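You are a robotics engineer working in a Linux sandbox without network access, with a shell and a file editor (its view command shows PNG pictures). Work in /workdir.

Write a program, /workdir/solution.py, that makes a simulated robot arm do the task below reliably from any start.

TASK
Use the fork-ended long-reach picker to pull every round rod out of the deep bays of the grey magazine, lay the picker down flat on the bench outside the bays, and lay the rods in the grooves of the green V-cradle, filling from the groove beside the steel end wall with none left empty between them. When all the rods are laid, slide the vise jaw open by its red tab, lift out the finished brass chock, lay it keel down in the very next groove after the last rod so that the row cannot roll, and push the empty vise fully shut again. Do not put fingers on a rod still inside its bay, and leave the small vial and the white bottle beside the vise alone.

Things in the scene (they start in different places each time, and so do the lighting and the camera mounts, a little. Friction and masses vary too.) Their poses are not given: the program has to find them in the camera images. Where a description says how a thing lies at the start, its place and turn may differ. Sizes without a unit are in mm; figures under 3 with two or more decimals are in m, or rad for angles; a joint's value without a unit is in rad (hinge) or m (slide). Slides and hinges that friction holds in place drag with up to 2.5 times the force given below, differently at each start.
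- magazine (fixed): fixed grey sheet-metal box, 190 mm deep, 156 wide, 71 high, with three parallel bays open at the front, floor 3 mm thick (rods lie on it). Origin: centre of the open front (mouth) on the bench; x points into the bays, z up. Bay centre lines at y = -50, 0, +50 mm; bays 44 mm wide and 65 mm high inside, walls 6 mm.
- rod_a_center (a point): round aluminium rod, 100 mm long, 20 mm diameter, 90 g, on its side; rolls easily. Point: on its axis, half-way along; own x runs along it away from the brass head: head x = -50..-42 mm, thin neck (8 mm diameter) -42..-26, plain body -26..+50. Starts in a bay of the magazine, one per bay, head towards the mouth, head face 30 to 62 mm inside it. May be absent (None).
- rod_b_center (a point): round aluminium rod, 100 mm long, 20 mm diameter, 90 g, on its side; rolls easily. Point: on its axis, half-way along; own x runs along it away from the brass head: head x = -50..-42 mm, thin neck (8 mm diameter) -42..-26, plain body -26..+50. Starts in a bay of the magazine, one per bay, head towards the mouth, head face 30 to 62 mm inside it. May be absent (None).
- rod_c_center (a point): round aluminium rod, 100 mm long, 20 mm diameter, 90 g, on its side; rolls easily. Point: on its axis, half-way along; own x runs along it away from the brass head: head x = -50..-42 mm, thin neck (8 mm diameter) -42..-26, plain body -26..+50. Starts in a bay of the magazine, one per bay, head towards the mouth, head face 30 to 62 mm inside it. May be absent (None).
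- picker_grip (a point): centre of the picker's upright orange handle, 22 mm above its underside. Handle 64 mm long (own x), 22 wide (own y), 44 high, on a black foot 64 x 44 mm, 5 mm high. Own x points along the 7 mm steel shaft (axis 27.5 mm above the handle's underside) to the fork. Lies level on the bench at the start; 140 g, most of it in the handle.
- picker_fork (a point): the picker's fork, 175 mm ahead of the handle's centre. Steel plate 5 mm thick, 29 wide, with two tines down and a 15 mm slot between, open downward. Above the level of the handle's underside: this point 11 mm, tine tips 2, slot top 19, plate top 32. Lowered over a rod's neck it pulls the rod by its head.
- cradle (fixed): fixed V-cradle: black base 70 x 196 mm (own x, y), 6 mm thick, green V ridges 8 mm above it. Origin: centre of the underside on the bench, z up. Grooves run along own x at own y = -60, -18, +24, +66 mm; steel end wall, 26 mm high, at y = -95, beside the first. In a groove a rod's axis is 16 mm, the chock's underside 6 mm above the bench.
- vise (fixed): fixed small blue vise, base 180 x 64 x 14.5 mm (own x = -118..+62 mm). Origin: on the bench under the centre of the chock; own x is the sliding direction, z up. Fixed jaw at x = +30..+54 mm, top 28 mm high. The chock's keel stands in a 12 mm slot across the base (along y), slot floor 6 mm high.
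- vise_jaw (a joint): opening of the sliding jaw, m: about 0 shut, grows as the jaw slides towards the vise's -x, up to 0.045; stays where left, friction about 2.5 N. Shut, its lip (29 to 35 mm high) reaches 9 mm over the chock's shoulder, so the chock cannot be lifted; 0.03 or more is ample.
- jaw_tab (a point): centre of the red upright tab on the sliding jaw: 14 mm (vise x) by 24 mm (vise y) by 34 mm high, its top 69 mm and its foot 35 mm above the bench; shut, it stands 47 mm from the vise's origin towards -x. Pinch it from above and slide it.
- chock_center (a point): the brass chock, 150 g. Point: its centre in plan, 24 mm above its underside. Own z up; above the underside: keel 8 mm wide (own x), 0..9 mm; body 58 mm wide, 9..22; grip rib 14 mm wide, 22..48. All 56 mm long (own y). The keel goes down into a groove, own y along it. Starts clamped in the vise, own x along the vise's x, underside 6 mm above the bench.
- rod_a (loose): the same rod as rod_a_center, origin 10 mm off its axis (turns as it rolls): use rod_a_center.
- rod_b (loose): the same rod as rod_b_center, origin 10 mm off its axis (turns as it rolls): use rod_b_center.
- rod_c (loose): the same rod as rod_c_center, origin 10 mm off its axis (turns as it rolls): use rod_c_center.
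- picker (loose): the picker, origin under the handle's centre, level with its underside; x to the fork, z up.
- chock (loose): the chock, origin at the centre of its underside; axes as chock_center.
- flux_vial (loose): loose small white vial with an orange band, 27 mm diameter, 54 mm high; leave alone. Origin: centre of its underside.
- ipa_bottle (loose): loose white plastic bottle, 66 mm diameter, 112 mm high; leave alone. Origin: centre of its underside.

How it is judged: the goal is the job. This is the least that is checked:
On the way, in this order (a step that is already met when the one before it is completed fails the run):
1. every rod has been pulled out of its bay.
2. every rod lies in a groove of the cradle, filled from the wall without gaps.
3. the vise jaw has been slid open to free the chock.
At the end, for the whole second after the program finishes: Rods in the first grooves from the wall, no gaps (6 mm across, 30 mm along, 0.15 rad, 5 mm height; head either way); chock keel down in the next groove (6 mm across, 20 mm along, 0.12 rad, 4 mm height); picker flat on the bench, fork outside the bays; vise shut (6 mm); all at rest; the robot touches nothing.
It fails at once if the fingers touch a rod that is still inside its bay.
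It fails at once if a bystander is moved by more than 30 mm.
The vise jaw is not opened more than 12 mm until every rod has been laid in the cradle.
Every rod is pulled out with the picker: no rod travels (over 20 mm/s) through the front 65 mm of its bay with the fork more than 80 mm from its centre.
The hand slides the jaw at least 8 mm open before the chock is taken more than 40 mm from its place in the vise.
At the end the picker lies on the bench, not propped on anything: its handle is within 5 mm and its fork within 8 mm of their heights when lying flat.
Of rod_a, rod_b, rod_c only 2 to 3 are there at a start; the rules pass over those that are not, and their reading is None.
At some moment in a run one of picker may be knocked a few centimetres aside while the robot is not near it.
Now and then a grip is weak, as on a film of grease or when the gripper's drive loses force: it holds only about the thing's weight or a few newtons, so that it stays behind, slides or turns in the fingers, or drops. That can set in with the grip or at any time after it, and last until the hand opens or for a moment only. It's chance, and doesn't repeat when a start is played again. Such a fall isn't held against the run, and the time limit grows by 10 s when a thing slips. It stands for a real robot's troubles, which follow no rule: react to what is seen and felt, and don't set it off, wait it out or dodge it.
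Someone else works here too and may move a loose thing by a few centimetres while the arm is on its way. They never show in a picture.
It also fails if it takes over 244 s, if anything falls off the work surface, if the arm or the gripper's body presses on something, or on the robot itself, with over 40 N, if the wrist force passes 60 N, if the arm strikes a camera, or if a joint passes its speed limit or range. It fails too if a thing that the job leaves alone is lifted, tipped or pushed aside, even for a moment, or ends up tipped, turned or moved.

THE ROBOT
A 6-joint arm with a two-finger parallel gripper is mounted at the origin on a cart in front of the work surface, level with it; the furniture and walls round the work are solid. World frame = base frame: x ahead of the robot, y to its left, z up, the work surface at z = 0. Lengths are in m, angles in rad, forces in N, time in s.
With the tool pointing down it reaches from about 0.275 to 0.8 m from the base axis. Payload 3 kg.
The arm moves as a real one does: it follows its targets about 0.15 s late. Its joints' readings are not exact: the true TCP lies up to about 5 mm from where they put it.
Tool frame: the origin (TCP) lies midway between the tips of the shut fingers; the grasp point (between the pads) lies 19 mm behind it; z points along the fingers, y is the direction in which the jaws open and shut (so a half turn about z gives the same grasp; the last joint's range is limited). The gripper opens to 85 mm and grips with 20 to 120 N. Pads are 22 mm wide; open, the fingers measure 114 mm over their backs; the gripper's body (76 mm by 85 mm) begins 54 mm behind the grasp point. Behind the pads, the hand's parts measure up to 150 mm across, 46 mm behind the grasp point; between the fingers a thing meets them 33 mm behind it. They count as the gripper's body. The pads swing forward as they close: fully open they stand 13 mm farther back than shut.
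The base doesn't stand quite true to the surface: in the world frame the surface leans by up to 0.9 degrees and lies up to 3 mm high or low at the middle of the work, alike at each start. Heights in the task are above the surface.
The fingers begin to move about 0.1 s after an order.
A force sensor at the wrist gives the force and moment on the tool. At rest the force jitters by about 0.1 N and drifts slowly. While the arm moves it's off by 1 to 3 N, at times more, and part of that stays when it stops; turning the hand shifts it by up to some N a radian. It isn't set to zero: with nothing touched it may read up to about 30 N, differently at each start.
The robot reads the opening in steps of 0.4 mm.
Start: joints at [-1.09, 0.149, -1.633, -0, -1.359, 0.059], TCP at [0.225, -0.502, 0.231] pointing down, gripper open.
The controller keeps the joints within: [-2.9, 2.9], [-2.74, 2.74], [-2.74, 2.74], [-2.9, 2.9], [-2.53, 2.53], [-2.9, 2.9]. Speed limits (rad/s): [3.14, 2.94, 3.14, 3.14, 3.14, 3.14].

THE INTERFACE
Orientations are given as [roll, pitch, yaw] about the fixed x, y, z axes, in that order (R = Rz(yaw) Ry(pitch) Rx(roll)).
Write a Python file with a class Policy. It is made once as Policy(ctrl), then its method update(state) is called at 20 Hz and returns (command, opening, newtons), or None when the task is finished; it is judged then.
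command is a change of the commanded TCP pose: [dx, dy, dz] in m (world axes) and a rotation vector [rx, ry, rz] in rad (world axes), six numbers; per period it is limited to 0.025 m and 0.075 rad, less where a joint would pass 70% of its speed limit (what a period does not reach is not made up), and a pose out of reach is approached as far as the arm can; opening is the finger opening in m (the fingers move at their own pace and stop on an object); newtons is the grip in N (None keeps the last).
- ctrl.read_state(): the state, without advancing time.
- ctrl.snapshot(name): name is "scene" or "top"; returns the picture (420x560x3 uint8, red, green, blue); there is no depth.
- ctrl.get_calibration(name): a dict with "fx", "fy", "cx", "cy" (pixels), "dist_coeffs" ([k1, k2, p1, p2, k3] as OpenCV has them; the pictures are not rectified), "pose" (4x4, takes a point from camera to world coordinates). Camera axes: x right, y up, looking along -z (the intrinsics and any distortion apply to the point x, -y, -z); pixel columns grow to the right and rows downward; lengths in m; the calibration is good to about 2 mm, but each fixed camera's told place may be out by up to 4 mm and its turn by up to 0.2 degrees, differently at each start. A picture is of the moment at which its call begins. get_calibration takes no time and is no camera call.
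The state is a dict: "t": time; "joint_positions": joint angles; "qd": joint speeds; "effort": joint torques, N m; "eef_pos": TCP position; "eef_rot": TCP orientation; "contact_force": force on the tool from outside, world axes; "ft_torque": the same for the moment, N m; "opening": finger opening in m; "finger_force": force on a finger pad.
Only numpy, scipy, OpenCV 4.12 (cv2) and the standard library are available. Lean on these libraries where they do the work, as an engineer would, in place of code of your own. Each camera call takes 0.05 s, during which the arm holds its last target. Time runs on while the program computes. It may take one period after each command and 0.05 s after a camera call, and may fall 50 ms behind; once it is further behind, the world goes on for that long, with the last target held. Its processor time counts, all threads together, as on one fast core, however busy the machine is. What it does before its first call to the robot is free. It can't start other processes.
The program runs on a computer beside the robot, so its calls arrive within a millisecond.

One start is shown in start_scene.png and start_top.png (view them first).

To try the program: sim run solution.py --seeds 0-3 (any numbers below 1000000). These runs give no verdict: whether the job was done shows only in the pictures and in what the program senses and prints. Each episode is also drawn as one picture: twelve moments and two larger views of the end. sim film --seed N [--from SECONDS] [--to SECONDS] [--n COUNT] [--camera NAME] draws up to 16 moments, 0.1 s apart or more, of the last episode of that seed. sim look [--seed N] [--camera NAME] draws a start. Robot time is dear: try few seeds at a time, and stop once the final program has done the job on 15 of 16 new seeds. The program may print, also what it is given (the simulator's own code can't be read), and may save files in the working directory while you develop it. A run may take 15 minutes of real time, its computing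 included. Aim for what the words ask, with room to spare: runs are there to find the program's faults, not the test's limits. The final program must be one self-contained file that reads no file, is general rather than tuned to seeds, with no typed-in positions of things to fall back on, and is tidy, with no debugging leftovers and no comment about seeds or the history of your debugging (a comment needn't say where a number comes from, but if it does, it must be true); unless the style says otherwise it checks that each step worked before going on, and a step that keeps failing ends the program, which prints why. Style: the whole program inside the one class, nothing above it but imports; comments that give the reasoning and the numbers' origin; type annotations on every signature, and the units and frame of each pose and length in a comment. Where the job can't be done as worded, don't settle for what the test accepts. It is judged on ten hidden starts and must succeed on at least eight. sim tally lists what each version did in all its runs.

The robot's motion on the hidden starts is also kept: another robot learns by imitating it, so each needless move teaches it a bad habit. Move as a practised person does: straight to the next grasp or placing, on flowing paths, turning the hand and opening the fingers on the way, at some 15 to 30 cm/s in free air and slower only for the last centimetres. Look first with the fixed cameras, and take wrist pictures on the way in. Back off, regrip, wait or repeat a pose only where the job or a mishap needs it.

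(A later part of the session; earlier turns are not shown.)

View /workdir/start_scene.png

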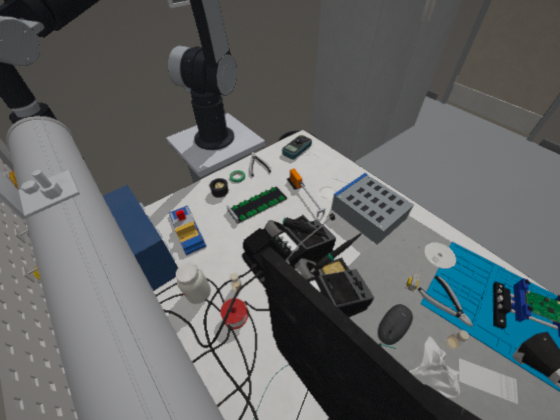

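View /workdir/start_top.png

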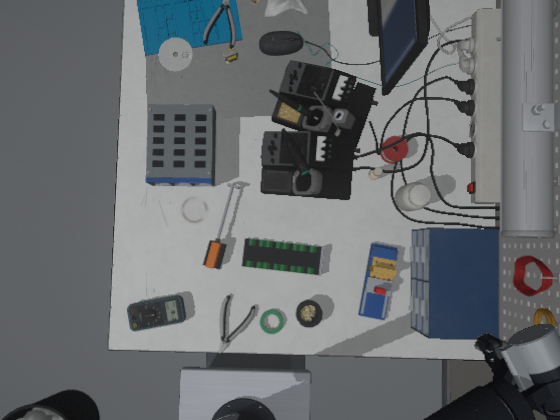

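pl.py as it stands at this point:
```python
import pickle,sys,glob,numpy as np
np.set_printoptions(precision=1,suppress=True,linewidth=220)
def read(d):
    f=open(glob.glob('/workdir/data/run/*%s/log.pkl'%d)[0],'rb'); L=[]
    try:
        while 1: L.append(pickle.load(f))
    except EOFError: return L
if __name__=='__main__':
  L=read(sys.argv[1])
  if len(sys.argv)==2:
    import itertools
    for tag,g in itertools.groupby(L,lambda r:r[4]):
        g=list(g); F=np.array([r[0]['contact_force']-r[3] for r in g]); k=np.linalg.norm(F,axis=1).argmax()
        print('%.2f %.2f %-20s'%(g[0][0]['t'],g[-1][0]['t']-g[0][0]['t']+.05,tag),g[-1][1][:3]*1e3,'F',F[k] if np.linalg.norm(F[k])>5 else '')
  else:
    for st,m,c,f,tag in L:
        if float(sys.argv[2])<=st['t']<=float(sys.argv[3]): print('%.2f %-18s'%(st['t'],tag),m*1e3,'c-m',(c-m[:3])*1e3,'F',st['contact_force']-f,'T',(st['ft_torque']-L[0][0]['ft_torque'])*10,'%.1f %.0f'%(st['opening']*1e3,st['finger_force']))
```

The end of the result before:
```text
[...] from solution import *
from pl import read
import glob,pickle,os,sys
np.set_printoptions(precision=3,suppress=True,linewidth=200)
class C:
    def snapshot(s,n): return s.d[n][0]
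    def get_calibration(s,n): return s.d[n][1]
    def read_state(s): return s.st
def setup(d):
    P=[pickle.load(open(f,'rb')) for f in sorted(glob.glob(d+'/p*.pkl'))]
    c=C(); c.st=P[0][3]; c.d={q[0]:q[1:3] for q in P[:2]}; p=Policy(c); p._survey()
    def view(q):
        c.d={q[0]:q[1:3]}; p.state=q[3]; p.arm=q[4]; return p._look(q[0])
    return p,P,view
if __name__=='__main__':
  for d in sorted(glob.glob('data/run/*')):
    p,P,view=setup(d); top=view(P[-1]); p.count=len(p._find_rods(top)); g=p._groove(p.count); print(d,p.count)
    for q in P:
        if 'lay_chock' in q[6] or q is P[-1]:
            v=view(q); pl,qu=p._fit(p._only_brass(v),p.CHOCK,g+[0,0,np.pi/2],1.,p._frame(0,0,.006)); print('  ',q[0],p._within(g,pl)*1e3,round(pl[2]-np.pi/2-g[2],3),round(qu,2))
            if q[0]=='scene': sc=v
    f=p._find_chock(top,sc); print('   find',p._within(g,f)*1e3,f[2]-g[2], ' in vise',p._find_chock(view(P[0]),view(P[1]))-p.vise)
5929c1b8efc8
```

```bash
cd /workdir && python3 pl.py 4542480644 11.5 13.3 | cut -c1-170; echo; python3 pl.py 4996099726 7.4 8.8 | cut -c1-170; echo; python3 pl.py 5754787771 62.5 67.7 | cut -c1-170
```

```bash
cd /workdir && python3 pl.py 8569886321 | cut -c1-120; python3 pl.py 5700783685 | cut -c1-120
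```

```text
11.51 _probe_bay:694     [576.5 101.2  26.5 -85.7  49. ] c-m [ 4.  -0.1 -0.5] F [0.  0.4 0.2] T [0.7 0.3 1.8] 21.1 59
11.56 _probe_bay:694     [577.5 101.2  26.6 -85.7  48.8] c-m [ 3.9 -0.2 -0.6] F [-0.  0.  0.] T [0.7 0.5 1.8] 21.1 59
11.61 _probe_bay:694     [578.6 101.1  26.7 -85.6  48.7] c-m [ 3.8 -0.2 -0.7] F [ 0.   0.  -0.1] T [0.7 0.3 1.8] 21.1 59
11.66 _probe_bay:694     [579.7 101.   26.7 -85.6  48.7] c-m [ 3.7 -0.2 -0.7] F [ 0.  -0.3  0. ] T [0.7 0.2 1.8] 21.1 59
11.71 _empty_bays:785    [580.4 100.9  26.6 -85.8  49.4] c-m [-2.   0.3 -0.6] F [-4.6  0.4  1.2] T [1.3 8.4 1.3] 21.1 59
11.76 _empty_bays:785    [580.5 100.7  26.3 -85.8  51.9] c-m [-2.1  0.6  1. ] F [-5.7  0.5  1.3] T [ 1.  10.8  0.9] 21.1 59
11.81 _empty_bays:785    [580.4 100.6  26.  -85.9  53.2] c-m [-2.2  0.7  4.7] F [-4.1 -0.   0.1] T [0.7 8.3 1.1] 21.1 59
11.86 _empty_bays:785    [580.5 100.6  26.1 -85.9  53.1] c-m [-2.5  0.7  9.2] F [-4.4  0.   0.4] T [0.9 9.  1. ] 21.1 59
11.91 _empty_bays:785    [580.5 100.6  26.1 -85.9  53.1] c-m [-2.7  0.7 14. ] F [-4.2  0.   0. ] T [1.  9.3 1.2] 21.1 59
11.96 _empty_bays:785    [580.4 100.6  27.  -85.8  52.9] c-m [-2.8  0.7 17.2] F [-1.6  0.4 -1.1] T [1.  6.3 1.5] 21.1 59
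12.01 _draw_rod:707      [580.3 100.6  29.7 -85.8  52.5] c-m [-2.8  0.8 17. ] F [ 0.8 -0.5 -0.6] T [0.7 0.8 1.8] 21.1 59
12.06 _draw_rod:707      [580.1 100.5  33.9 -85.6  51.4] c-m [-1.3  0.7 13. ] F [ 1.2 -0.4  0. ] T [ 0.6 -0.   1.8] 21.1 59
12.11 _draw_rod:707      [579.8 100.5  39.  -85.5  50.2] c-m [2.4 0.4 8. ] F [ 1.5 -0.7  0.3] T [0.7 0.  1.8] 21.5 31
12.16 _draw_rod:707      [579.7 100.5  43.3 -85.3  49. ] c-m [7.1 0.  3.6] F [1.1 0.  0.7] T [0.5 0.1 1.9] 21.9 14
12.21 _draw_rod:707      [579.3 100.5  45.6 -85.3  49.1] c-m [12.2 -0.3  1.3] F [ 1.  -0.3  0.7] T [ 0.8 -0.2  1.9] 21.9 12
12.26 _draw_rod:707      [579.  100.4  46.2 -85.3  51. ] c-m [16.6 -0.6  0.7] F [-0.3  0.2 -1.3] T [0.2 1.  1.9] 21.1 64
12.31 _fork_down:669     [581.5 100.8  48.1 -85.4  49.8] c-m [16.6 -1.3 -2.7] F [ 0.2  0.5 -0.4] T [0.8 0.8 1.8] 21.1 64
12.36 _fork_down:669     [584.8 101.   49.7 -86.8  51.3] c-m [13.6 -1.5 -5.8] F [-28.4   2.    7. ] T [ 4.  56.4 -2.5] 21.1 65
12.41 _fork_down:669     [585.1 100.3  49.4 -87.9  62.1] c-m [13.3 -0.7 -7. ] F [-29.2   0.    8.3] T [-0.6 53.4 -5.1] 21.1 65
12.46 _fork_down:669     [585.3  99.7  47.7 -88.3  70.5] c-m [13.  -0.2 -6.8] F [-43.9   1.8  15.3] T [ 2.9 77.6 -6.2] 21.1 66
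12.51 _fork_down:669     [585.   99.4  45.5 -87.3  76.4] c-m [13.3  0.1 -6.2] F [-49.3   3.   19.3] T [ 4.9 80.4 -5.1] 21.1 67
12.56 _fork_down:669     [585.   99.3  43.5 -87.4  78.8] c-m [13.4  0.2 -5.7] F [-43.7   2.3  16.4] T [ 2.5 72.1 -6.7] 21.1 67
12.61 _fork_down:669     [584.7  99.2  42.  -87.5  80.8] c-m [13.7  0.3 -5.8] F [-40.8   0.8  15.3] T [ 1.1 66.5 -6.6] 21.1 67
12.66 _fork_down:669     [584.4  99.2  40.9 -87.3  82.4] c-m [14.   0.4 -6.2] F [-40.2   1.3  14.7] T [ 2.7 66.  -5.7] 21.1 67
12.71 _fork_down:669     [584.2  99.1  39.7 -87.1  83.3] c-m [14.1  0.4 -6.6] F [-41.1   0.4  14.1] T [ 2.1 69.2 -6.1] 21.1 68
12.76 _fork_down:669     [584.2  99.1  38.6 -87.1  84. ] c-m [14.2  0.4 -6.9] F [-36.9   0.4  12.4] T [ 1.9 65.8 -5.5] 21.1 68
12.81 _fork_down:669     [584.2  99.2  37.3 -87.3  84.3] c-m [14.2  0.4 -7.2] F [-46.5   1.   15.5] T [ 1.4 78.6 -9.1] 21.1 71
12.86 _fork_down:669     [584.3  99.1  36.  -87.3  84.7] c-m [14.1  0.4 -7.5] F [-40.4   0.4  12.9] T [ 1.4 72.2 -8.4] 21.1 73
12.91 _fork_down:669     [584.1  99.2  34.7 -87.3  85.5] c-m [14.2  0.4 -7.7] F [-49.7   1.9  16.8] T [ 3.7 83.9 -8.7] 21.1 73
12.96 _fork_down:669     [584.1  99.3  33.4 -87.2  85.9] c-m [14.3  0.3 -7.9] F [-52.7   3.9  15.1] T [ 7.2 90.2 -7.5] 21.1 73
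13.01 _fork_down:669     [584.1  99.1  32.1 -87.3  86.4] c-m [14.2  0.4 -8.2] F [-49.    1.8  14.1] T [ 6.1 85.4 -6.4] 21.1 72
13.06 _fork_down:669     [584.1  99.   30.8 -87.7  87. ] c-m [14.3  0.5 -6.8] F [-54.3  -0.8  15. ] T [  0.7  90.2 -10.9] 21.1 73
13.11 _fork_down:669     [584.2  99.1  29.4 -87.8  87.1] c-m [14.2  0.4 -5.5] F [-54.6   1.   14.8] T [  2.7  95.3 -11.6] 21.1 73
13.16 _fork_down:669     [584.3  99.3  28.2 -87.6  87.3] c-m [14.1  0.3 -4.2] F [-56.6   4.2  13.8] T [ 8.2 93.6 -8.2] 21.1 73

7.43 _probe_bay:694     [570.9 157.4  26.6   5.5  48.9] c-m [ 3.9 -0.1 -0.7] F [-0.  -0.  -0.3] T [-0.1 -0.5 -0.5] 21.1 59
7.48 _probe_bay:694     [572.  157.4  26.6   5.6  48.9] c-m [ 3.8 -0.  -0.7] F [0.  0.  0.1] T [-0.1 -0.4 -0.5] 21.1 59
7.53 _probe_bay:694     [573.  157.3  26.5   5.7  48.9] c-m [ 3.8  0.  -0.7] F [-0.1  0.   0. ] T [-0.1  0.2 -0.5] 21.1 59
7.58 _empty_bays:785    [573.5 157.3  26.4   6.1  50.4] c-m [-2.   0.1 -0.5] F [-5.4  0.2  1.2] T [0.8 8.5 0.6] 21.1 59
7.63 _empty_bays:785    [573.6 157.2  26.2   6.4  52.6] c-m [-2.2  0.2  1.1] F [-7.2  0.8  1.2] T [ 1.6 12.   1.3] 21.1 59
7.68 _empty_bays:785    [573.6 157.1  25.9   6.5  53.8] c-m [-2.3  0.2  4.8] F [-5.8  0.   0. ] T [1.4 9.7 1.1] 21.1 59
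7.73 _empty_bays:785    [573.6 157.1  25.9   6.5  53.8] c-m [-2.5  0.2  9.3] F [-5.8  0.   0. ] T [ 1.1 11.   1. ] 21.1 59
7.78 _empty_bays:785    [573.6 157.1  25.9   6.5  53.7] c-m [-2.8  0.2 14. ] F [-5.4  0.  -0.2] T [ 1.1 11.3  0.8] 21.1 59
7.83 _empty_bays:785    [573.5 157.   26.8   6.4  53.3] c-m [-2.9  0.3 17.2] F [-2.3 -0.  -1.1] T [0.3 6.1 0.1] 21.1 59
7.88 _draw_rod:707      [573.5 157.1  29.5   6.5  52.3] c-m [-3.   0.3 17. ] F [1.2 0.  0.9] T [-0.1 -0.9 -0.6] 27.1 0
7.93 _draw_rod:707      [573.3 157.   33.8   6.6  51.3] c-m [-1.5  0.3 13.1] F [1.6 0.  0.6] T [-0.1 -0.8 -0.6] 33.4 0
7.98 _draw_rod:707      [572.9 157.   38.8   6.8  50.6] c-m [2.3 0.4 8.1] F [ 2.  -0.1  1.1] T [-0.2 -0.6 -0.7] 33.8 0
8.03 _draw_rod:707      [572.7 156.9  43.2   6.   49.3] c-m [7.1 0.5 3.7] F [1.1 0.6 1.8] T [-0.  -0.6 -0.7] 33.8 0
8.08 _draw_rod:707      [572.6 156.5  45.5   6.6  49. ] c-m [12.1  0.9  1.4] F [ 0.9 -0.   1.8] T [-0.  -0.8 -0.6] 33.8 0
8.13 _draw_rod:707      [572.4 156.4  46.2   6.7  50.7] c-m [16.3  1.1  0.7] F [ 0.  -0.  -0.3] T [-0.5 -0.  -0.6] 28.3 0
8.18 _fork_down:669     [574.9 156.9  48.2   6.5  49.2] c-m [16.3  0.5 -2.8] F [0.2 0.6 0.3] T [-0.2 -0.1 -0.6] 20.7 0
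8.23 _fork_down:669     [579.7 157.6  50.    5.2  46.5] c-m [11.8 -0.1 -6.2] F [ 0.  -0.1  0.7] T [-0.  -0.6 -0.6] 13.1 0
8.28 _fork_down:669     [585.  158.   50.7   5.7  44.3] c-m [ 6.5 -0.6 -8.4] F [0.7 0.  1.6] T [ 0.  -0.9 -0.6] 5.6 0
8.33 _fork_down:669     [589.1 158.1  49.8   5.5  43.8] c-m [ 2.4 -0.7 -9. ] F [0.5 0.  1. ] T [ 0.1 -1.2 -0.6] 0.4 0
8.38 _fork_down:669     [591.  157.9  47.6   5.2  45.3] c-m [ 0.5 -0.5 -8.4] F [ 0.2 -0.   0.3] T [-0.1 -1.1 -0.6] 0.0 0
8.43 _fork_down:669     [590.9 157.4  45.    5.1  48.9] c-m [ 0.6  0.  -7.3] F [0. 0. 0.] T [-0.  -1.  -0.7] 0.0 0
8.48 _fork_down:669     [590.8 157.3  43.7   5.4  50.8] c-m [ 0.7  0.2 -7.6] F [-5.2  1.7 40.3] T [ 2.7 12.9 -0.8] 0.0 20
8.53 _fork_down:669     [591.3 157.4  43.8   5.4  50.6] c-m [ 0.2  0.1 -9.2] F [-10.5  -0.8  31.7] T [-1.9 22.7 -0.5] 0.0 16
8.58 _fork_down:669     [591.3 157.4  43.7   5.6  50.9] c-m [  0.2   0.1 -10.6] F [-13.3  -0.9  47.2] T [-2.6 29.9 -0.5] 0.0 24
8.63 _fork_down:669     [591.4 157.4  43.6   5.7  51.1] c-m [  0.1   0.  -12. ] F [-18.   -1.4  57.4] T [-3.9 39.9 -0.4] 0.0 29

62.53 _carry_chock:955   [  439.3  -290.5    33.9 -1642.5    -2.4] c-m [-0.1  0.8 -0.9] F [0. 0. 0.] T [ 0.1 -0.3 -0.9] 20.7 0
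62.58 _carry_chock:955   [  439.7  -290.6    34.  -1642.4    -2.8] c-m [-0.5  1.  -1. ] F [11.7  0.5  3.2] T [  1.8 -14.6  -0.6] 13.5 22
62.63 _carry_chock:960   [  439.8  -290.6    34.  -1642.5    -2.8] c-m [-0.6  0.9 -1. ] F [-0.5 -1.1  7.9] T [-2.1 -0.3 -0.8] 13.5 31
62.68 _carry_chock:960   [  439.8  -290.6    34.  -1642.5    -2.8] c-m [-0.6  0.9  0.4] F [-0.1 -0.8  7.8] T [-1.9 -0.8 -0.8] 13.5 31
62.73 _carry_chock:960   [  439.8  -290.6    34.  -1642.5    -2.8] c-m [-0.6  0.9  4.1] F [ 0.  -0.7  7.8] T [-1.8 -0.7 -0.8] 13.5 31
62.78 _carry_chock:960   [  439.8  -290.6    34.  -1642.5    -2.8] c-m [-0.6  0.9  9.5] F [ 0.  -0.7  7.6] T [-1.9 -0.7 -0.7] 13.5 31
62.83 _carry_chock:960   [  439.8  -290.6    34.  -1642.5    -2.8] c-m [-0.6  0.9 15.9] F [ 0.  -0.6  7.5] T [-1.8 -0.7 -0.8] 13.5 31
62.88 _carry_chock:960   [  439.7  -290.5    34.  -1642.5    -2.6] c-m [-0.6  0.8 22.5] F [ 1.   0.  -1.6] T [-1.1 -4.3 -0.5] 13.5 30
62.93 _carry_chock:960   [  439.4  -290.1    35.4 -1642.9    -1.8] c-m [-0.3  0.4 27.4] F [10.7 -1.  -5.2] T [ -3.  -24.   -0.4] 13.1 30
62.98 _carry_chock:961   [  439.2  -289.3    38.9 -1643.4    -0.5] c-m [-0.1 -0.4 29.3] F [15.2 -0.1 -5.8] T [ -2.9 -33.9  -0.3] 13.1 31
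63.03 _carry_chock:961   [  438.6  -288.6    44.1 -1643.4     0.6] c-m [ 0.6 -0.5 27.7] F [-2.7  2.8 -1.7] T [ 2.3  2.3 -0.9] 13.5 30
63.08 _carry_chock:961   [  435.9  -287.1    49.7 -1643.5     4.1] c-m [ 3.5 -0.2 23.3] F [-1.3  0.9 -2.7] T [ 0.4  0.5 -0.9] 13.5 30
63.13 _carry_chock:961   [  434.7  -286.5    55.6 -1643.6     5.7] c-m [ 5.1  2.  17.4] F [-1.8  0.8 -1.8] T [ 0.2  0.5 -0.8] 13.5 30
63.18 _carry_chock:961   [  435.5  -286.9    61.5 -1643.4     4.4] c-m [ 4.8  6.3 11.5] F [ 0.  -0.1 -1.8] T [-0.4 -0.1 -0.8] 13.5 30
63.23 _carry_chock:961   [  437.1  -286.8    66.3 -1635.9     2.3] c-m [ 3.7 11.1  6.7] F [ 0.4  0.  -0.8] T [-0.5 -0.3 -0.9] 13.5 30
63.28 _carry_chock:961   [  438.5  -285.6    69.5 -1622.6     0.9] c-m [ 3.  15.6  3.5] F [-1.   0.5 -1.2] T [-0.1  0.3 -0.8] 13.5 30
63.33 _carry_chock:961   [  440.5  -283.6    72.  -1603.4    -0.7] c-m [ 1.9 20.1  1. ] F [ 0.   0.  -1.6] T [-0.3  0.2 -0.8] 13.5 30
63.38 _carry_chock:961   [  443.   -280.8    74.3 -1578.9    -2.7] c-m [ 0.3 24.6 -1.3] F [-0.1  0.1 -1.2] T [-0.6 -0.5 -0.6] 13.5 30
63.43 _carry_chock:961   [  444.5  -276.4    75.4 -1548.9    -3.7] c-m [-0.2 28.2 -2.4] F [ 0.1  0.  -1.1] T [-0.5 -0.5 -0.8] 13.5 30
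63.48 _carry_chock:961   [  445.1  -270.6    75.6 -1513.5    -3.5] c-m [ 0.3 31.  -2.6] F [-0.   0.1  0. ] T [-0.3 -0.3 -0.7] 13.5 30
63.53 _carry_chock:961   [  445.4  -263.8    75.4 -1473.3    -2.9] c-m [ 1.1 33.3 -2.4] F [-0.1 -0.9 -1. ] T [-0.2 -0.1 -0.6] 13.5 30
63.58 _carry_chock:961   [  445.7  -256.3    75.2 -1428.5    -2.2] c-m [ 1.9 35.3 -2.2] F [-0.6 -1.3 -0.9] T [-0.2 -0.1 -0.5] 13.5 30
63.63 _carry_chock:961   [  446.3  -248.1    75.2 -1379.7    -1.6] c-m [ 2.6 37.2 -2.2] F [-0.9 -0.1 -0.7] T [-0.2 -0.1 -0.4] 13.5 30
63.68 _carry_chock:961   [  446.9  -239.4    75.2 -1327.1    -1. ] c-m [ 3.2 38.8 -2.2] F [ 0.  -0.4 -0. ] T [-0.2 -0.1 -0.4] 13.5 30
63.73 _carry_chock:961   [  447.7  -230.2    75.2 -1271.2    -0.3] c-m [ 3.8 40.3 -2.2] F [0.  0.5 0. ] T [-0.1 -0.2 -0.2] 13.5 30
63.78 _carry_chock:961   [  448.8  -220.7    75.3 -1212.5    -0.2] c-m [ 4.  41.5 -2.3] F [ 0.5  1.2 -0.3] T [ 0.1 -0.  -0.1] 13.5 30
63.83 _carry_chock:961   [  450.2  -210.8    75.3 -1151.3    -0.7] c-m [ 4.  42.6 -2.3] F [0.8 1.1 0.1] T [-0.1 -0.1 -0.1] 13.5 30
63.88 _carry_chock:961   [  451.6  -200.6    75.4 -1088.1    -1. ] c-m [ 4.  43.4 -2.4] F [ 0.3  0.  -0.6] T [-0.1 -0.1  0.2] 13.5 30
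63.93 _carry_chock:961   [  452.9  -190.1    75.4 -1023.2    -1.1] c-m [ 4.  43.9 -2.4] F [-0.4 -0.  -0.7] T [-0.  -0.1  0.2] 13.5 30
63.98 _carry_chock:961   [ 454.2 -179.5   75.5 -957.2   -1.2] c-m [ 4.  44.2 -2.5] F [0.8 0.5 0. ] T [-0.  -0.1  0.2] 13.5 30
64.03 _carry_chock:961   [ 455.6 -168.6   75.5 -890.5   -1.3] c-m [ 4.  44.1 -2.5] F [0.  0.3 1. ] T [-0.2 -0.1  0.5] 13.5 30
64.08 _carry_chock:961   [ 457.1 -157.4   75.5 -823.9   -0.9] c-m [ 3.9 43.5 -2.5] F [ 0.1  1.4 -0.6] T [ 0.2 -0.1  0.4] 13.5 30
64.13 _carry_chock:961   [ 458.5 -146.4   75.5 -757.2   -0.7] c-m [ 3.7 42.8 -2.5] F [-1.4  0.   0.5] T [ 0.1 -0.1  0.7] 13.5 30
64.18 _carry_chock:961   [ 459.9 -135.5   75.6 -690.8   -0.7] c-m [ 3.6 41.9 -2.6] F [-0.6  0.8  0.8] T [ 0.1 -0.   0.8] 13.5 30
64.23 _carry_chock:961   [ 461.2 -124.8   75.6 -625.2   -0.7] c-m [ 3.4 40.7 -2.6] F [ 0.   0.3 -0.5] T [ 0.2 -0.1  1. ] 13.5 30
64.28 _carry_chock:961   [ 462.6 -114.2   75.6 -561.1   -0.7] c-m [ 3.2 39.2 -2.6] F [ 0.5 -0.4 -0.6] T [ 0.2 -0.   1.1] 13.5 30
64.33 _carry_chock:961   [ 463.9 -104.    75.7 -498.7   -0.6] c-m [ 2.9 37.5 -2.7] F [ 0.2  0.2 -0.4] T [ 0.1 -0.   1.1] 13.5 30
64.38 _carry_chock:961   [ 465.1  -94.    75.7 -438.4   -0.6] c-m [ 2.7 35.4 -2.7] F [ 0.  -0.9 -0.1] T [ 0.2 -0.   1.2] 13.5 30
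64.43 _carry_chock:961   [ 466.3  -84.5   75.7 -380.8   -0.6] c-m [ 2.4 33.2 -2.7] F [-0.6 -0.1  0.2] T [ 0.3 -0.1  1.2] 13.5 30
64.48 _carry_chock:961   [ 467.4  -75.5   75.7 -326.1   -0.6] c-m [ 2.  30.6 -2.7] F [ 0.  -1.4  0.2] T [ 0.2 -0.1  1.3] 13.5 30
64.53 _carry_chock:961   [ 468.5  -67.1   75.7 -274.9   -0.5] c-m [ 1.7 27.8 -2.7] F [-0.4 -0.3 -0.6] T [ 0.2 -0.1  1.4] 13.5 30
64.58 _set_down:576      [ 469.5  -59.2   75.7 -227.5   -0.5] c-m [ 1.3 24.7 -2.7] F [ 0.   0.4 -0.2] T [ 0.3 -0.1  1.4] 13.5 30
64.63 _set_down:578      [ 470.3  -52.1   75.7 -184.4   -0.5] c-m [ 0.9 21.3  0. ] F [-1.3  0.1  0.6] T [ 0.2 -0.   1.4] 19.1 0
64.68 _set_down:578      [ 471.   -45.8   75.8 -145.9   -0.5] c-m [ 0.5 17.7 -0. ] F [ 0.1 -0.3  1.7] T [0.3 0.  1.6] 25.5 0
64.73 _set_down:578      [ 471.6  -40.2   75.8 -112.6   -0.4] c-m [ 0.2 13.8 -0. ] F [ 0.  -0.   1.2] T [ 0.3 -0.1  1.6] 25.9 0
64.78 _set_down:578      [472.1 -35.6  76.  -84.8  -0.9] c-m [-0.2  9.6 -0.3] F [0.4 0.8 1. ] T [ 0.2 -0.1  1.4] 25.9 0
64.83 _set_down:578      [472.5 -31.9  76.4 -62.7  -1.7] c-m [-0.7  5.9 -0.6] F [0.7 0.1 1.2] T [0.4 0.  1.4] 25.9 0
64.88 _set_down:578      [472.8 -29.2  76.7 -47.1  -2.3] c-m [-1.   3.2 -0.9] F [0.  0.2 0.7] T [0.2 0.  1.6] 19.9 0
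64.93 _set_down:578      [473.  -27.5  76.8 -37.7  -2.7] c-m [-1.1  1.6 -1.1] F [ 0.  -0.   1.1] T [ 0.3 -0.   1.5] 12.7 0
64.98 _set_down:578      [473.  -26.8  76.9 -32.7  -2.8] c-m [-1.2  0.8 -1.6] F [0.  0.  0.4] T [0.1 0.1 1.6] 5.2 0
65.03 _set_down:578      [473.1 -26.5  76.9 -30.4  -2.9] c-m [-1.2  0.5 -2.2] F [-0.1  0.   0.3] T [-0.  -0.1  1.5] 0.4 0
65.08 _set_down:578      [473.1 -26.4  76.9 -29.4  -2.9] c-m [-1.2  0.5 -2.7] F [ 0.  -0.1  0. ] T [-0.1  0.   1.6] 0.0 0
65.13 _set_down:578      [473.1 -26.4  76.9 -29.   -2.9] c-m [-1.2  0.4 -3.2] F [0.  0.  0.1] T [0.1 0.  1.6] 0.0 0
65.18 _set_down:578      [473.1 -26.4  76.9 -28.8  -2.9] c-m [-1.2  0.4 -3.7] F [0. 0. 0.] T [ 0.  -0.   1.6] 0.0 0
65.23 _set_down:578      [473.  -26.3  76.9 -28.6  -2.9] c-m [-1.2  0.4 -4.2] F [0. 0. 0.] T [ 0.1 -0.   1.6] 0.0 0
65.28 _set_down:578      [472.9 -26.3  76.8 -28.6  -2.7] c-m [-1.1  0.4 -4.6] F [0.  0.  0.2] T [ 0.1 -0.1  1.6] 0.0 0
65.33 _set_down:578      [472.4 -26.3  76.4 -28.5  -1.8] c-m [-0.6  0.4 -4.7] F [0.1 0.  0. ] T [0.  0.  1.6] 0.0 0
65.38 _set_down:578      [472.2 -26.3  76.  -28.5  -1.9] c-m [-0.3  0.3 -4.7] F [-0.1 -0.   0. ] T [0.1 0.1 1.5] 0.0 0
65.43 _set_down:578      [472.4 -26.3  75.6 -28.5  -3.4] c-m [-0.6  0.3 -4.8] F [0.  0.  0.1] T [ 0.1 -0.   1.6] 0.0 0
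65.48 _set_down:578      [472.7 -26.3  75.3 -28.5  -4.7] c-m [-0.8  0.3 -5. ] F [-0.1  0.   0. ] T [0.1 0.  1.6] 0.0 0
65.53 _set_down:578      [472.8 -26.3  75.1 -28.5  -5.6] c-m [-1.   0.3 -5.3] F [ 0. -0.  0.] T [0.  0.1 1.5] 0.0 0
65.58 _set_down:578      [472.9 -26.3  74.5 -28.5  -5.7] c-m [-1.   0.3 -5.3] F [-0.1  0.  -0.1] T [ 0.1 -0.1  1.5] 0.0 0
65.63 _set_down:578      [472.8 -26.3  73.6 -28.5  -5.2] c-m [-0.9  0.3 -4.9] F [ 0.  -0.2 -0.2] T [-0.  -0.   1.5] 0.0 0
65.68 _set_down:578      [472.6 -26.3  72.6 -28.5  -4.2] c-m [-0.7  0.3 -4.3] F [ 0.  -0.  -0.3] T [ 0.  -0.   1.5] 0.0 0
65.73 _set_down:578      [472.3 -26.3  71.5 -28.5  -3.2] c-m [-0.5  0.3 -3.8] F [ 0.2  0.1 -0.1] T [-0.  -0.   1.5] 0.0 0
65.78 _set_down:578      [472.2 -26.3  70.6 -28.5  -2.4] c-m [-0.3  0.3 -3.3] F [ 0.  -0.1 -0.1] T [-0.1  0.1  1.5] 0.0 0
65.83 _set_down:578      [472.1 -26.3  69.8 -28.5  -1.9] c-m [-0.2  0.3 -3. ] F [-0.   0.2  0.1] T [ 0.  -0.   1.5] 0.0 0
65.88 _set_down:578      [472.  -26.3  69.1 -28.5  -1.6] c-m [-0.2  0.3 -2.8] F [0. 0. 0.] T [ 0.  -0.   1.5] 0.0 0
65.93 _set_down:578      [472.  -26.3  68.5 -28.5  -1.4] c-m [-0.1  0.3 -2.7] F [0. 0. 0.] T [ 0.1 -0.   1.5] 0.0 0
65.98 _set_down:578      [472.  -26.3  67.9 -28.5  -1.3] c-m [-0.1  0.3 -2.6] F [0. 0. 0.] T [ 0.  -0.   1.5] 0.0 0
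66.03 _set_down:578      [471.9 -26.3  67.4 -28.5  -1.2] c-m [-0.1  0.3 -2.6] F [ 0.  -0.1  0. ] T [-0.   0.   1.5] 0.0 0
66.08 _set_down:578      [471.9 -26.3  66.8 -28.5  -1.2] c-m [-0.1  0.3 -2.5] F [0.1 0.  0. ] T [ 0.  -0.1  1.5] 0.0 0
66.13 _set_down:578      [471.9 -26.3  66.3 -28.5  -1.1] c-m [-0.1  0.3 -2.5] F [0.  0.3 0. ] T [-0.  -0.1  1.5] 0.0 0
66.18 _set_down:578      [471.9 -26.3  65.8 -28.5  -1.1] c-m [-0.1  0.3 -2.5] F [0.  0.2 0. ] T [ 0.1 -0.   1.5] 0.0 0
66.23 _set_down:578      [471.9 -26.3  65.3 -28.5  -1.1] c-m [-0.1  0.3 -2.5] F [0. 0. 0.] T [ 0.  -0.1  1.5] 0.0 0
66.28 _set_down:578      [471.9 -26.3  64.8 -28.5  -1.1] c-m [-0.1  0.3 -2.5] F [0. 0. 0.] T [-0.   0.   1.6] 0.0 0
66.33 _set_down:578      [471.9 -26.3  64.3 -28.5  -1.1] c-m [-0.1  0.3 -2.5] F [0. 0. 0.] T [-0.1 -0.2  1.5] 0.0 0
66.38 _set_down:578      [471.9 -26.3  63.8 -28.5  -1.1] c-m [-0.1  0.3 -2.4] F [-0.1  0.   0.2] T [-0.  -0.   1.5] 0.0 0
66.43 _set_down:578      [471.9 -26.3  63.3 -28.5  -1. ] c-m [-0.1  0.3 -2.4] F [-0.2  0.   0. ] T [ 0.  -0.1  1.6] 0.0 0
66.48 _set_down:578      [471.9 -26.3  62.8 -28.5  -1. ] c-m [-0.1  0.3 -2.4] F [ 0.  -0.2 -0. ] T [ 0.  -0.1  1.6] 0.0 0
66.53 _set_down:578      [471.9 -26.3  62.3 -28.5  -1.1] c-m [-0.1  0.3 -2.4] F [ 0.  0. -0.] T [ 0.  -0.1  1.6] 0.0 0
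66.58 _set_down:578      [471.9 -26.3  61.8 -28.5  -1. ] c-m [-0.1  0.3 -2.4] F [0. 0. 0.] T [ 0.1 -0.   1.5] 0.0 0
66.63 _set_down:578      [471.9 -26.3  61.3 -28.5  -1.1] c-m [-0.1  0.3 -2.4] F [0.  0.1 0. ] T [-0.1 -0.1  1.4] 0.0 0
66.68 _set_down:578      [471.9 -26.3  60.8 -28.5  -1.1] c-m [-0.1  0.3 -2.4] F [0. 0. 0.] T [-0.1  0.   1.6] 0.0 0
66.73 _set_down:578      [471.9 -26.3  60.3 -28.5  -1.1] c-m [-0.1  0.3 -2.4] F [ 0.  -0.1 -0. ] T [-0.1 -0.1  1.5] 0.0 0
66.78 _set_down:578      [471.9 -26.3  59.8 -28.5  -1.1] c-m [-0.1  0.3 -2.4] F [0.1 0.  0. ] T [ 0.  -0.1  1.4] 0.0 0
66.83 _set_down:578      [471.9 -26.3  59.3 -28.5  -1.1] c-m [-0.1  0.3 -2.4] F [0.  0.2 0.1] T [-0.1  0.   1.4] 0.0 0
66.88 _set_down:578      [471.9 -26.3  58.8 -28.5  -1.1] c-m [-0.1  0.3 -2.4] F [0. 0. 0.] T [ 0.1 -0.   1.5] 0.0 0
66.93 _set_down:578      [471.9 -26.3  58.3 -28.5  -1.1] c-m [-0.1  0.3 -2.4] F [0.1 0.  0. ] T [ 0.2 -0.   1.4] 0.0 0
66.98 _set_down:578      [471.9 -26.3  57.8 -28.5  -1.1] c-m [-0.1  0.3 -2.4] F [0.  0.  0.4] T [0.1 0.1 1.4] 0.0 0
67.03 _set_down:578      [471.9 -26.3  57.3 -28.5  -1.1] c-m [-0.1  0.3 -2.4] F [0.  0.  0.3] T [0.1 0.1 1.4] 0.0 0
67.08 _set_down:578      [471.9 -26.3  56.8 -28.5  -1.1] c-m [-0.1  0.3 -2.4] F [ 0.   0.  -0.1] T [-0.   0.   1.5] 0.0 0
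67.13 _set_down:578      [471.9 -26.3  56.3 -28.5  -1.1] c-m [-0.1  0.3 -2.4] F [ 0.  0. -0.] T [0.1 0.  1.5] 0.0 0
67.18 _set_down:578      [471.9 -26.3  55.8 -28.5  -1.1] c-m [-0.1  0.3 -2.4] F [-0.1  0.   0. ] T [0.  0.  1.5] 0.0 0
67.23 _set_down:578      [471.9 -26.3  55.3 -28.5  -1.1] c-m [-0.1  0.3 -2.4] F [0.1 0.  0. ] T [ 0.1 -0.1  1.5] 0.0 0
67.28 _set_down:578      [471.9 -26.3  54.8 -28.5  -1.1] c-m [-0.1  0.3 -2.4] F [-0.1  0.  -0.2] T [0.1 0.  1.4] 0.0 0
67.33 _set_down:578      [471.9 -26.3  54.3 -28.5  -1.1] c-m [-0.1  0.3 -2.4] F [0.  0.  0.6] T [-0.   0.1  1.4] 0.0 0
67.38 _let_go:602        [472.  -26.3  53.9 -28.5  -1.1] c-m [ 0.  0. -0.] F [-0.6  0.7  4.6] T [1.5 1.5 1.3] -0.0 2
67.43 _let_go:602        [472.1 -26.2  53.7 -28.5  -1.2] c-m [-0.1 -0.   0.3] F [-1.3  1.5  8.4] T [2.9 3.4 1.3] -0.0 4
67.48 _let_go:602        [472.1 -26.2  53.6 -28.5  -1.2] c-m [-0.1 -0.   0.3] F [-1.3  1.7  9.2] T [3.3 3.8 1.3] -0.0 5
67.53 _let_go:602        [472.2 -25.2  53.7 -28.8  -1.4] c-m [-0.2 -1.1  0.3] F [-3.1 23.9 29.6] T [46.2  8.6  0.3] 5.6 19
67.58 _let_go:603        [472.2 -22.4  53.6 -29.6  -1.5] c-m [-0.2 -3.8  0.3] F [-3.5 41.  47.4] T [75.  10.2 -0.5] 12.7 30
```

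```text
0.00 3.32 _take_picker:642     [400.9  73.1  94.5] F 
3.32 0.85 _take_picker:648     [416.3 112.   25.1] F 
4.17 0.50 _take_picker:649     [415.2 111.7  10.8] F [-2.9 -1.   6.2]
4.67 0.25 _back_out:662        [417.6 115.8  10.7] F [ 0.6 -3.1 16.7]
4.92 1.05 _probe_bay:685       [423.7 261.8  39.7] F 
5.97 0.10 _probe_bay:689       [427.4 265.2  32.9] F 
6.07 0.30 _probe_bay:691       [434.4 268.4  26.3] F 
6.37 0.70 _probe_bay:692       [497.7 261.   26. ] F 
7.07 0.70 _probe_bay:694       [531.  255.9  26.2] F 
7.77 0.30 _empty_bays:785      [532.  255.2  26.5] F [-6.   0.9  1.3]
8.07 0.30 _draw_rod:707        [530.9 254.4  45.7] F 
8.37 0.95 _fork_down:669       [550.8 253.5  25.4] F 
9.32 0.95 _draw_rod:717        [465.  259.9  22.3] F 
10.27 0.15 _draw_rod:718        [436.  264.1  23.5] F 
10.42 0.20 _let_go:602          [412.4 268.7  26.1] F 
10.62 0.15 _let_go:603          [421.4 267.1  25.3] F 
10.77 0.45 _stand_back:608      [424.8 264.8  41.6] F 
11.22 1.50 _stand_back:609      [304.3  20.2 132.9] F 
12.72 0.40 _stand_back:610      [291.5   0.1 131.7] F 
13.12 1.60 _take_picker:642     [473.9 233.5  93.8] F 
14.72 0.85 _take_picker:648     [513.1 288.6  25.2] F 
15.57 0.50 _take_picker:649     [512.4 288.8  10.9] F 
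16.07 0.80 _back_out:662        [439.1 305.5  11.2] F [ 8.3 -4.1 32.5]
16.87 0.75 _probe_bay:685       [414.9 242.9  24.2] F [-5.8  7.1 -1. ]
17.62 0.20 _back_out:662        [415.3 232.7  25.3] F [-16.1  16.2   0.8]
17.82 0.15 _park_picker:729     [412.8 239.   30. ] F 
17.97 3.40 _set_down:578        [410.1 222.2  11.1] F 
21.37 0.20 _park_picker:731     [410.1 222.2  10.6] F [-3.7 -0.6 27.4]
21.57 0.55 _recover_picker:744  [406.5 220.5  47.3] F 
22.12 0.10 _take_picker:642     [407.1 221.1  64.4] F 
22.22 0.85 _take_picker:648     [409.8 222.3  24.3] F 
23.07 0.50 _take_picker:649     [410.1 222.2  10.7] F [-2.3 -1.2  6.4]
23.57 0.25 _back_out:662        [410.1 222.1  10.7] F [-0.6  0.  17.3]
23.82 0.45 _probe_bay:685       [416.3 221.9  39.1] F 
24.27 0.30 _probe_bay:691       [425.5 218.4  25.2] F 
24.57 0.70 _probe_bay:692       [488.5 212.4  26.2] F 
25.27 0.70 _probe_bay:694       [521.4 206.8  26.3] F 
25.97 0.30 _empty_bays:785      [522.7 206.2  27.2] F [-5.3  0.3  1.1]
26.27 0.30 _draw_rod:707        [521.1 205.2  46.2] F 
26.57 0.95 _fork_down:669       [541.4 204.4  25.7] F 
27.52 0.95 _draw_rod:717        [454.8 210.7  22.3] F 
28.47 0.70 _draw_rod:718        [345.9 230.8  38.3] F 
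29.17 0.15 _draw_rod:719        [333.5 232.9  41.5] F 
29.32 0.30 _draw_rod:720        [330.2 233.5  44.3] F 
29.62 0.90 _probe_bay:685       [408.3 173.2  41. ] F 
30.52 0.30 _probe_bay:691       [419.4 169.8  25.5] F 
30.82 0.70 _probe_bay:692       [482.3 162.   26.3] F 
31.52 0.70 _probe_bay:694       [514.5 157.2  26.3] F 
32.22 0.30 _empty_bays:785      [515.7 156.6  27.3] F [-5.1  0.1  1.1]
32.52 0.30 _draw_rod:707        [514.1 156.   46.2] F 
32.82 0.95 _fork_down:669       [534.6 154.6  25.6] F 
33.77 0.95 _draw_rod:717        [447.2 161.8  22.3] F 
34.72 0.45 _draw_rod:718        [370.5 175.6  30.6] F 
35.17 0.20 _back_out:662        [364.  179.3  36.9] F [26.9 -6.2  3.1]
35.37 0.15 _park_picker:728     [364.8 179.9  37.7] F [ 8.9 -2.3 -0.9]
35.52 0.35 _park_picker:729     [371.5 171.7  68.4] F 
35.87 0.35 _set_down:573        [370.9 123.4  64.5] F 
36.22 3.45 _set_down:578        [369.8 116.3  13.9] F 
39.67 0.20 _park_picker:731     [369.9 116.4  13.3] F [ 0.7 -2.5 24.5]
39.87 0.50 _recover_picker:744  [365.3 114.8  40.8] F 
40.37 0.10 _take_picker:642     [366.2 115.3  58.1] F 
40.47 0.85 _take_picker:648     [370.6 116.7  26.1] F 
41.32 0.50 _take_picker:649     [369.6 116.2  11. ] F [-4.8 -1.5  6. ]
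41.82 0.25 _back_out:662        [369.7 116.   10.9] F [-0.3  0.1 18.2]
42.07 0.15 _park_picker:728     [366.4 114.8  16.2] F 
42.22 0.50 _park_picker:729     [396.6 104.   53.3] F 
42.72 0.80 _set_down:576        [445.4  72.1  15.6] F 
43.52 0.20 _park_picker:731     [444.4  71.7  12.8] F 
43.72 0.55 _recover_picker:744  [438.5  69.9  43.6] F 
44.27 0.10 _take_picker:642     [439.6  70.2  60.9] F 
44.37 0.25 _take_picker:647     [442.6  70.9  82.6] F 
44.62 0.65 _take_picker:648     [452.1  70.5  26.1] F 
45.27 0.55 _take_picker:649     [451.   70.2  10.7] F [ 0.   0.2 18.7]
45.82 0.60 _back_out:662        [407.2  73.6  11.6] F [ 4.3  1.2 25.1]
46.42 0.30 _empty_bays:776      [388.9  79.3  19.2] F 
46.72 0.65 _empty_bays:777      [377.4 140.8  50.1] F 
47.37 0.15 _draw_rod:707        [371.9 166.2  52.3] F 
47.52 0.65 _fork_down:669       [370.8 178.8  35.7] F [ 0.8 -0.6 22.6]
48.17 0.20 _draw_rod:718        [371.1 178.7  31.2] F [ 8.2 -1.1 -1.7]
48.37 0.20 _let_go:599          [369.9 178.4  34.1] F [24.7 -3.4 -0.8]
48.57 2.15 _let_go:601          [370.8 178.1  13. ] F [ 9.6 -1.1  1.5]
50.72 0.20 _let_go:602          [370.7 178.1  11.9] F 
50.92 0.15 _let_go:603          [369.8 177.6  11.9] F 
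51.07 0.05                      [369.4 177.4  11.9] F 
0.00 3.43 _take_picker:642     [400.   82.2  93.4] F 
3.43 0.35 _take_picker:647     [408.5 116.6  83.4] F 
3.78 0.65 _take_picker:648     [392.2 132.   25. ] F 
4.43 0.50 _take_picker:649     [392.  131.9  10.5] F [-4.7 -2.4  6.4]
4.93 0.25 _back_out:662        [389.3 127.9  10.5] F [-0.1  0.2 18.1]
5.18 0.65 _probe_bay:685       [420.1 160.3  40.3] F 
5.83 0.10 _probe_bay:689       [425.3 163.4  34. ] F 
5.93 0.30 _probe_bay:691       [431.2 165.   26.8] F 
6.23 0.70 _probe_bay:692       [494.9 162.6  26.1] F 
6.93 0.45 _probe_bay:694       [522.8 160.9  26. ] F 
7.38 0.30 _empty_bays:785      [524.7 160.5  27.4] F [-7.7  0.9 18.4]
7.68 0.30 _draw_rod:707        [521.6 159.1  45.7] F 
7.98 0.95 _fork_down:669       [543.4 160.   26.3] F [-3.1  2.  31.2]
8.93 0.90 _draw_rod:717        [470.6 159.   26.3] F [ 0.9  5.4 49.8]
9.83 0.55 _draw_rod:718        [371.9 165.9  32.5] F [ 7.5  0.2 34. ]
10.38 0.20 _back_out:662        [364.3 170.2  39.1] F [22.5 -0.   1.8]
10.58 0.15 _park_picker:728     [364.9 169.8  39.3] F [ 4.1  0.8 -5.3]
10.73 0.30 _park_picker:729     [366.5 166.2  64. ] F [ 4.  -0.  -4.9]
11.03 0.40 _set_down:573        [384.4 124.6  61.8] F 
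11.43 1.60 _set_down:578        [385.4 122.1  32.2] F 
13.03 0.20 _park_picker:731     [385.8 122.1  31.6] F [-0.4  0.7 16.1]
13.23 0.45 _recover_picker:744  [381.  120.3  49.9] F 
13.68 0.10 _take_picker:642     [382.6 121.1  65.3] F 
13.78 0.85 _take_picker:648     [389.6 122.4  25.7] F 
14.63 0.50 _take_picker:649     [388.5 121.8  10.9] F [-4.7 -2.3  6.7]
15.13 0.25 _back_out:662        [388.6 121.9  10.8] F [-0.7  0.6 19. ]
15.38 0.60 _probe_bay:685       [422.8 116.8  41.3] F 
15.98 0.30 _probe_bay:691       [432.6 114.8  27. ] F 
16.28 0.70 _probe_bay:692       [496.1 113.   26.5] F 
16.98 1.25 _probe_bay:694       [539.3 109.6  26.4] F 
18.23 0.40 _fork_down:669       [539.4 109.5  21.1] F 
18.63 0.15 _probe_bay:701       [540.7 109.8  19. ] F 
18.78 0.70 _probe_bay:702       [457.9 109.1  30. ] F 
19.48 0.60 _probe_bay:685       [419.9  77.7  30. ] F 
20.08 0.30 _probe_bay:691       [430.1  65.3  26.5] F 
20.38 0.70 _probe_bay:692       [493.2  62.9  26.5] F 
21.08 0.75 _probe_bay:694       [527.   60.3  26.5] F 
21.83 0.30 _empty_bays:785      [527.9  59.9  27.2] F [-5.3  0.   1.2]
22.13 0.30 _draw_rod:707        [526.4  59.7  46.4] F 
22.43 0.95 _fork_down:669       [547.   59.   25.8] F 
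23.38 0.95 _draw_rod:717        [460.1  59.7  23.4] F [2.5 5.5 4.8]
24.33 0.70 _draw_rod:718        [348.9  69.3  38.4] F [2.3 5.9 4.4]
25.03 0.15 _draw_rod:719        [336.6  70.6  41.7] F 
25.18 0.30 _draw_rod:720        [333.6  71.   44.7] F 
25.48 0.10 _park_picker:728     [333.4  71.7  52.1] F 
25.58 0.50 _park_picker:729     [360.5  86.   75.7] F 
26.08 0.95 _set_down:576        [411.4 116.4  15.1] F 
27.03 0.20 _park_picker:731     [410.7 116.1  12.6] F 
27.23 0.55 _recover_picker:744  [404.9 114.3  43.5] F 
27.78 0.10 _take_picker:642     [405.9 114.8  60.8] F 
27.88 0.85 _take_picker:648     [410.1 116.   24.7] F 
28.73 0.50 _take_picker:649     [410.  115.8  10.8] F [-5.4 -1.2  7.1]
29.23 0.25 _back_out:662        [409.9 115.8  10.6] F [-0.1 -0.1 17.6]
29.48 0.15 _empty_bays:776      [406.8 114.7  16.3] F 
29.63 0.50 _empty_bays:777      [395.1 135.6  47.8] F 
30.13 0.15 _draw_rod:707        [378.1 154.3  50.8] F 
30.28 0.70 _fork_down:669       [363.1 166.9  34.1] F [-2.4  0.6 78.1]
```

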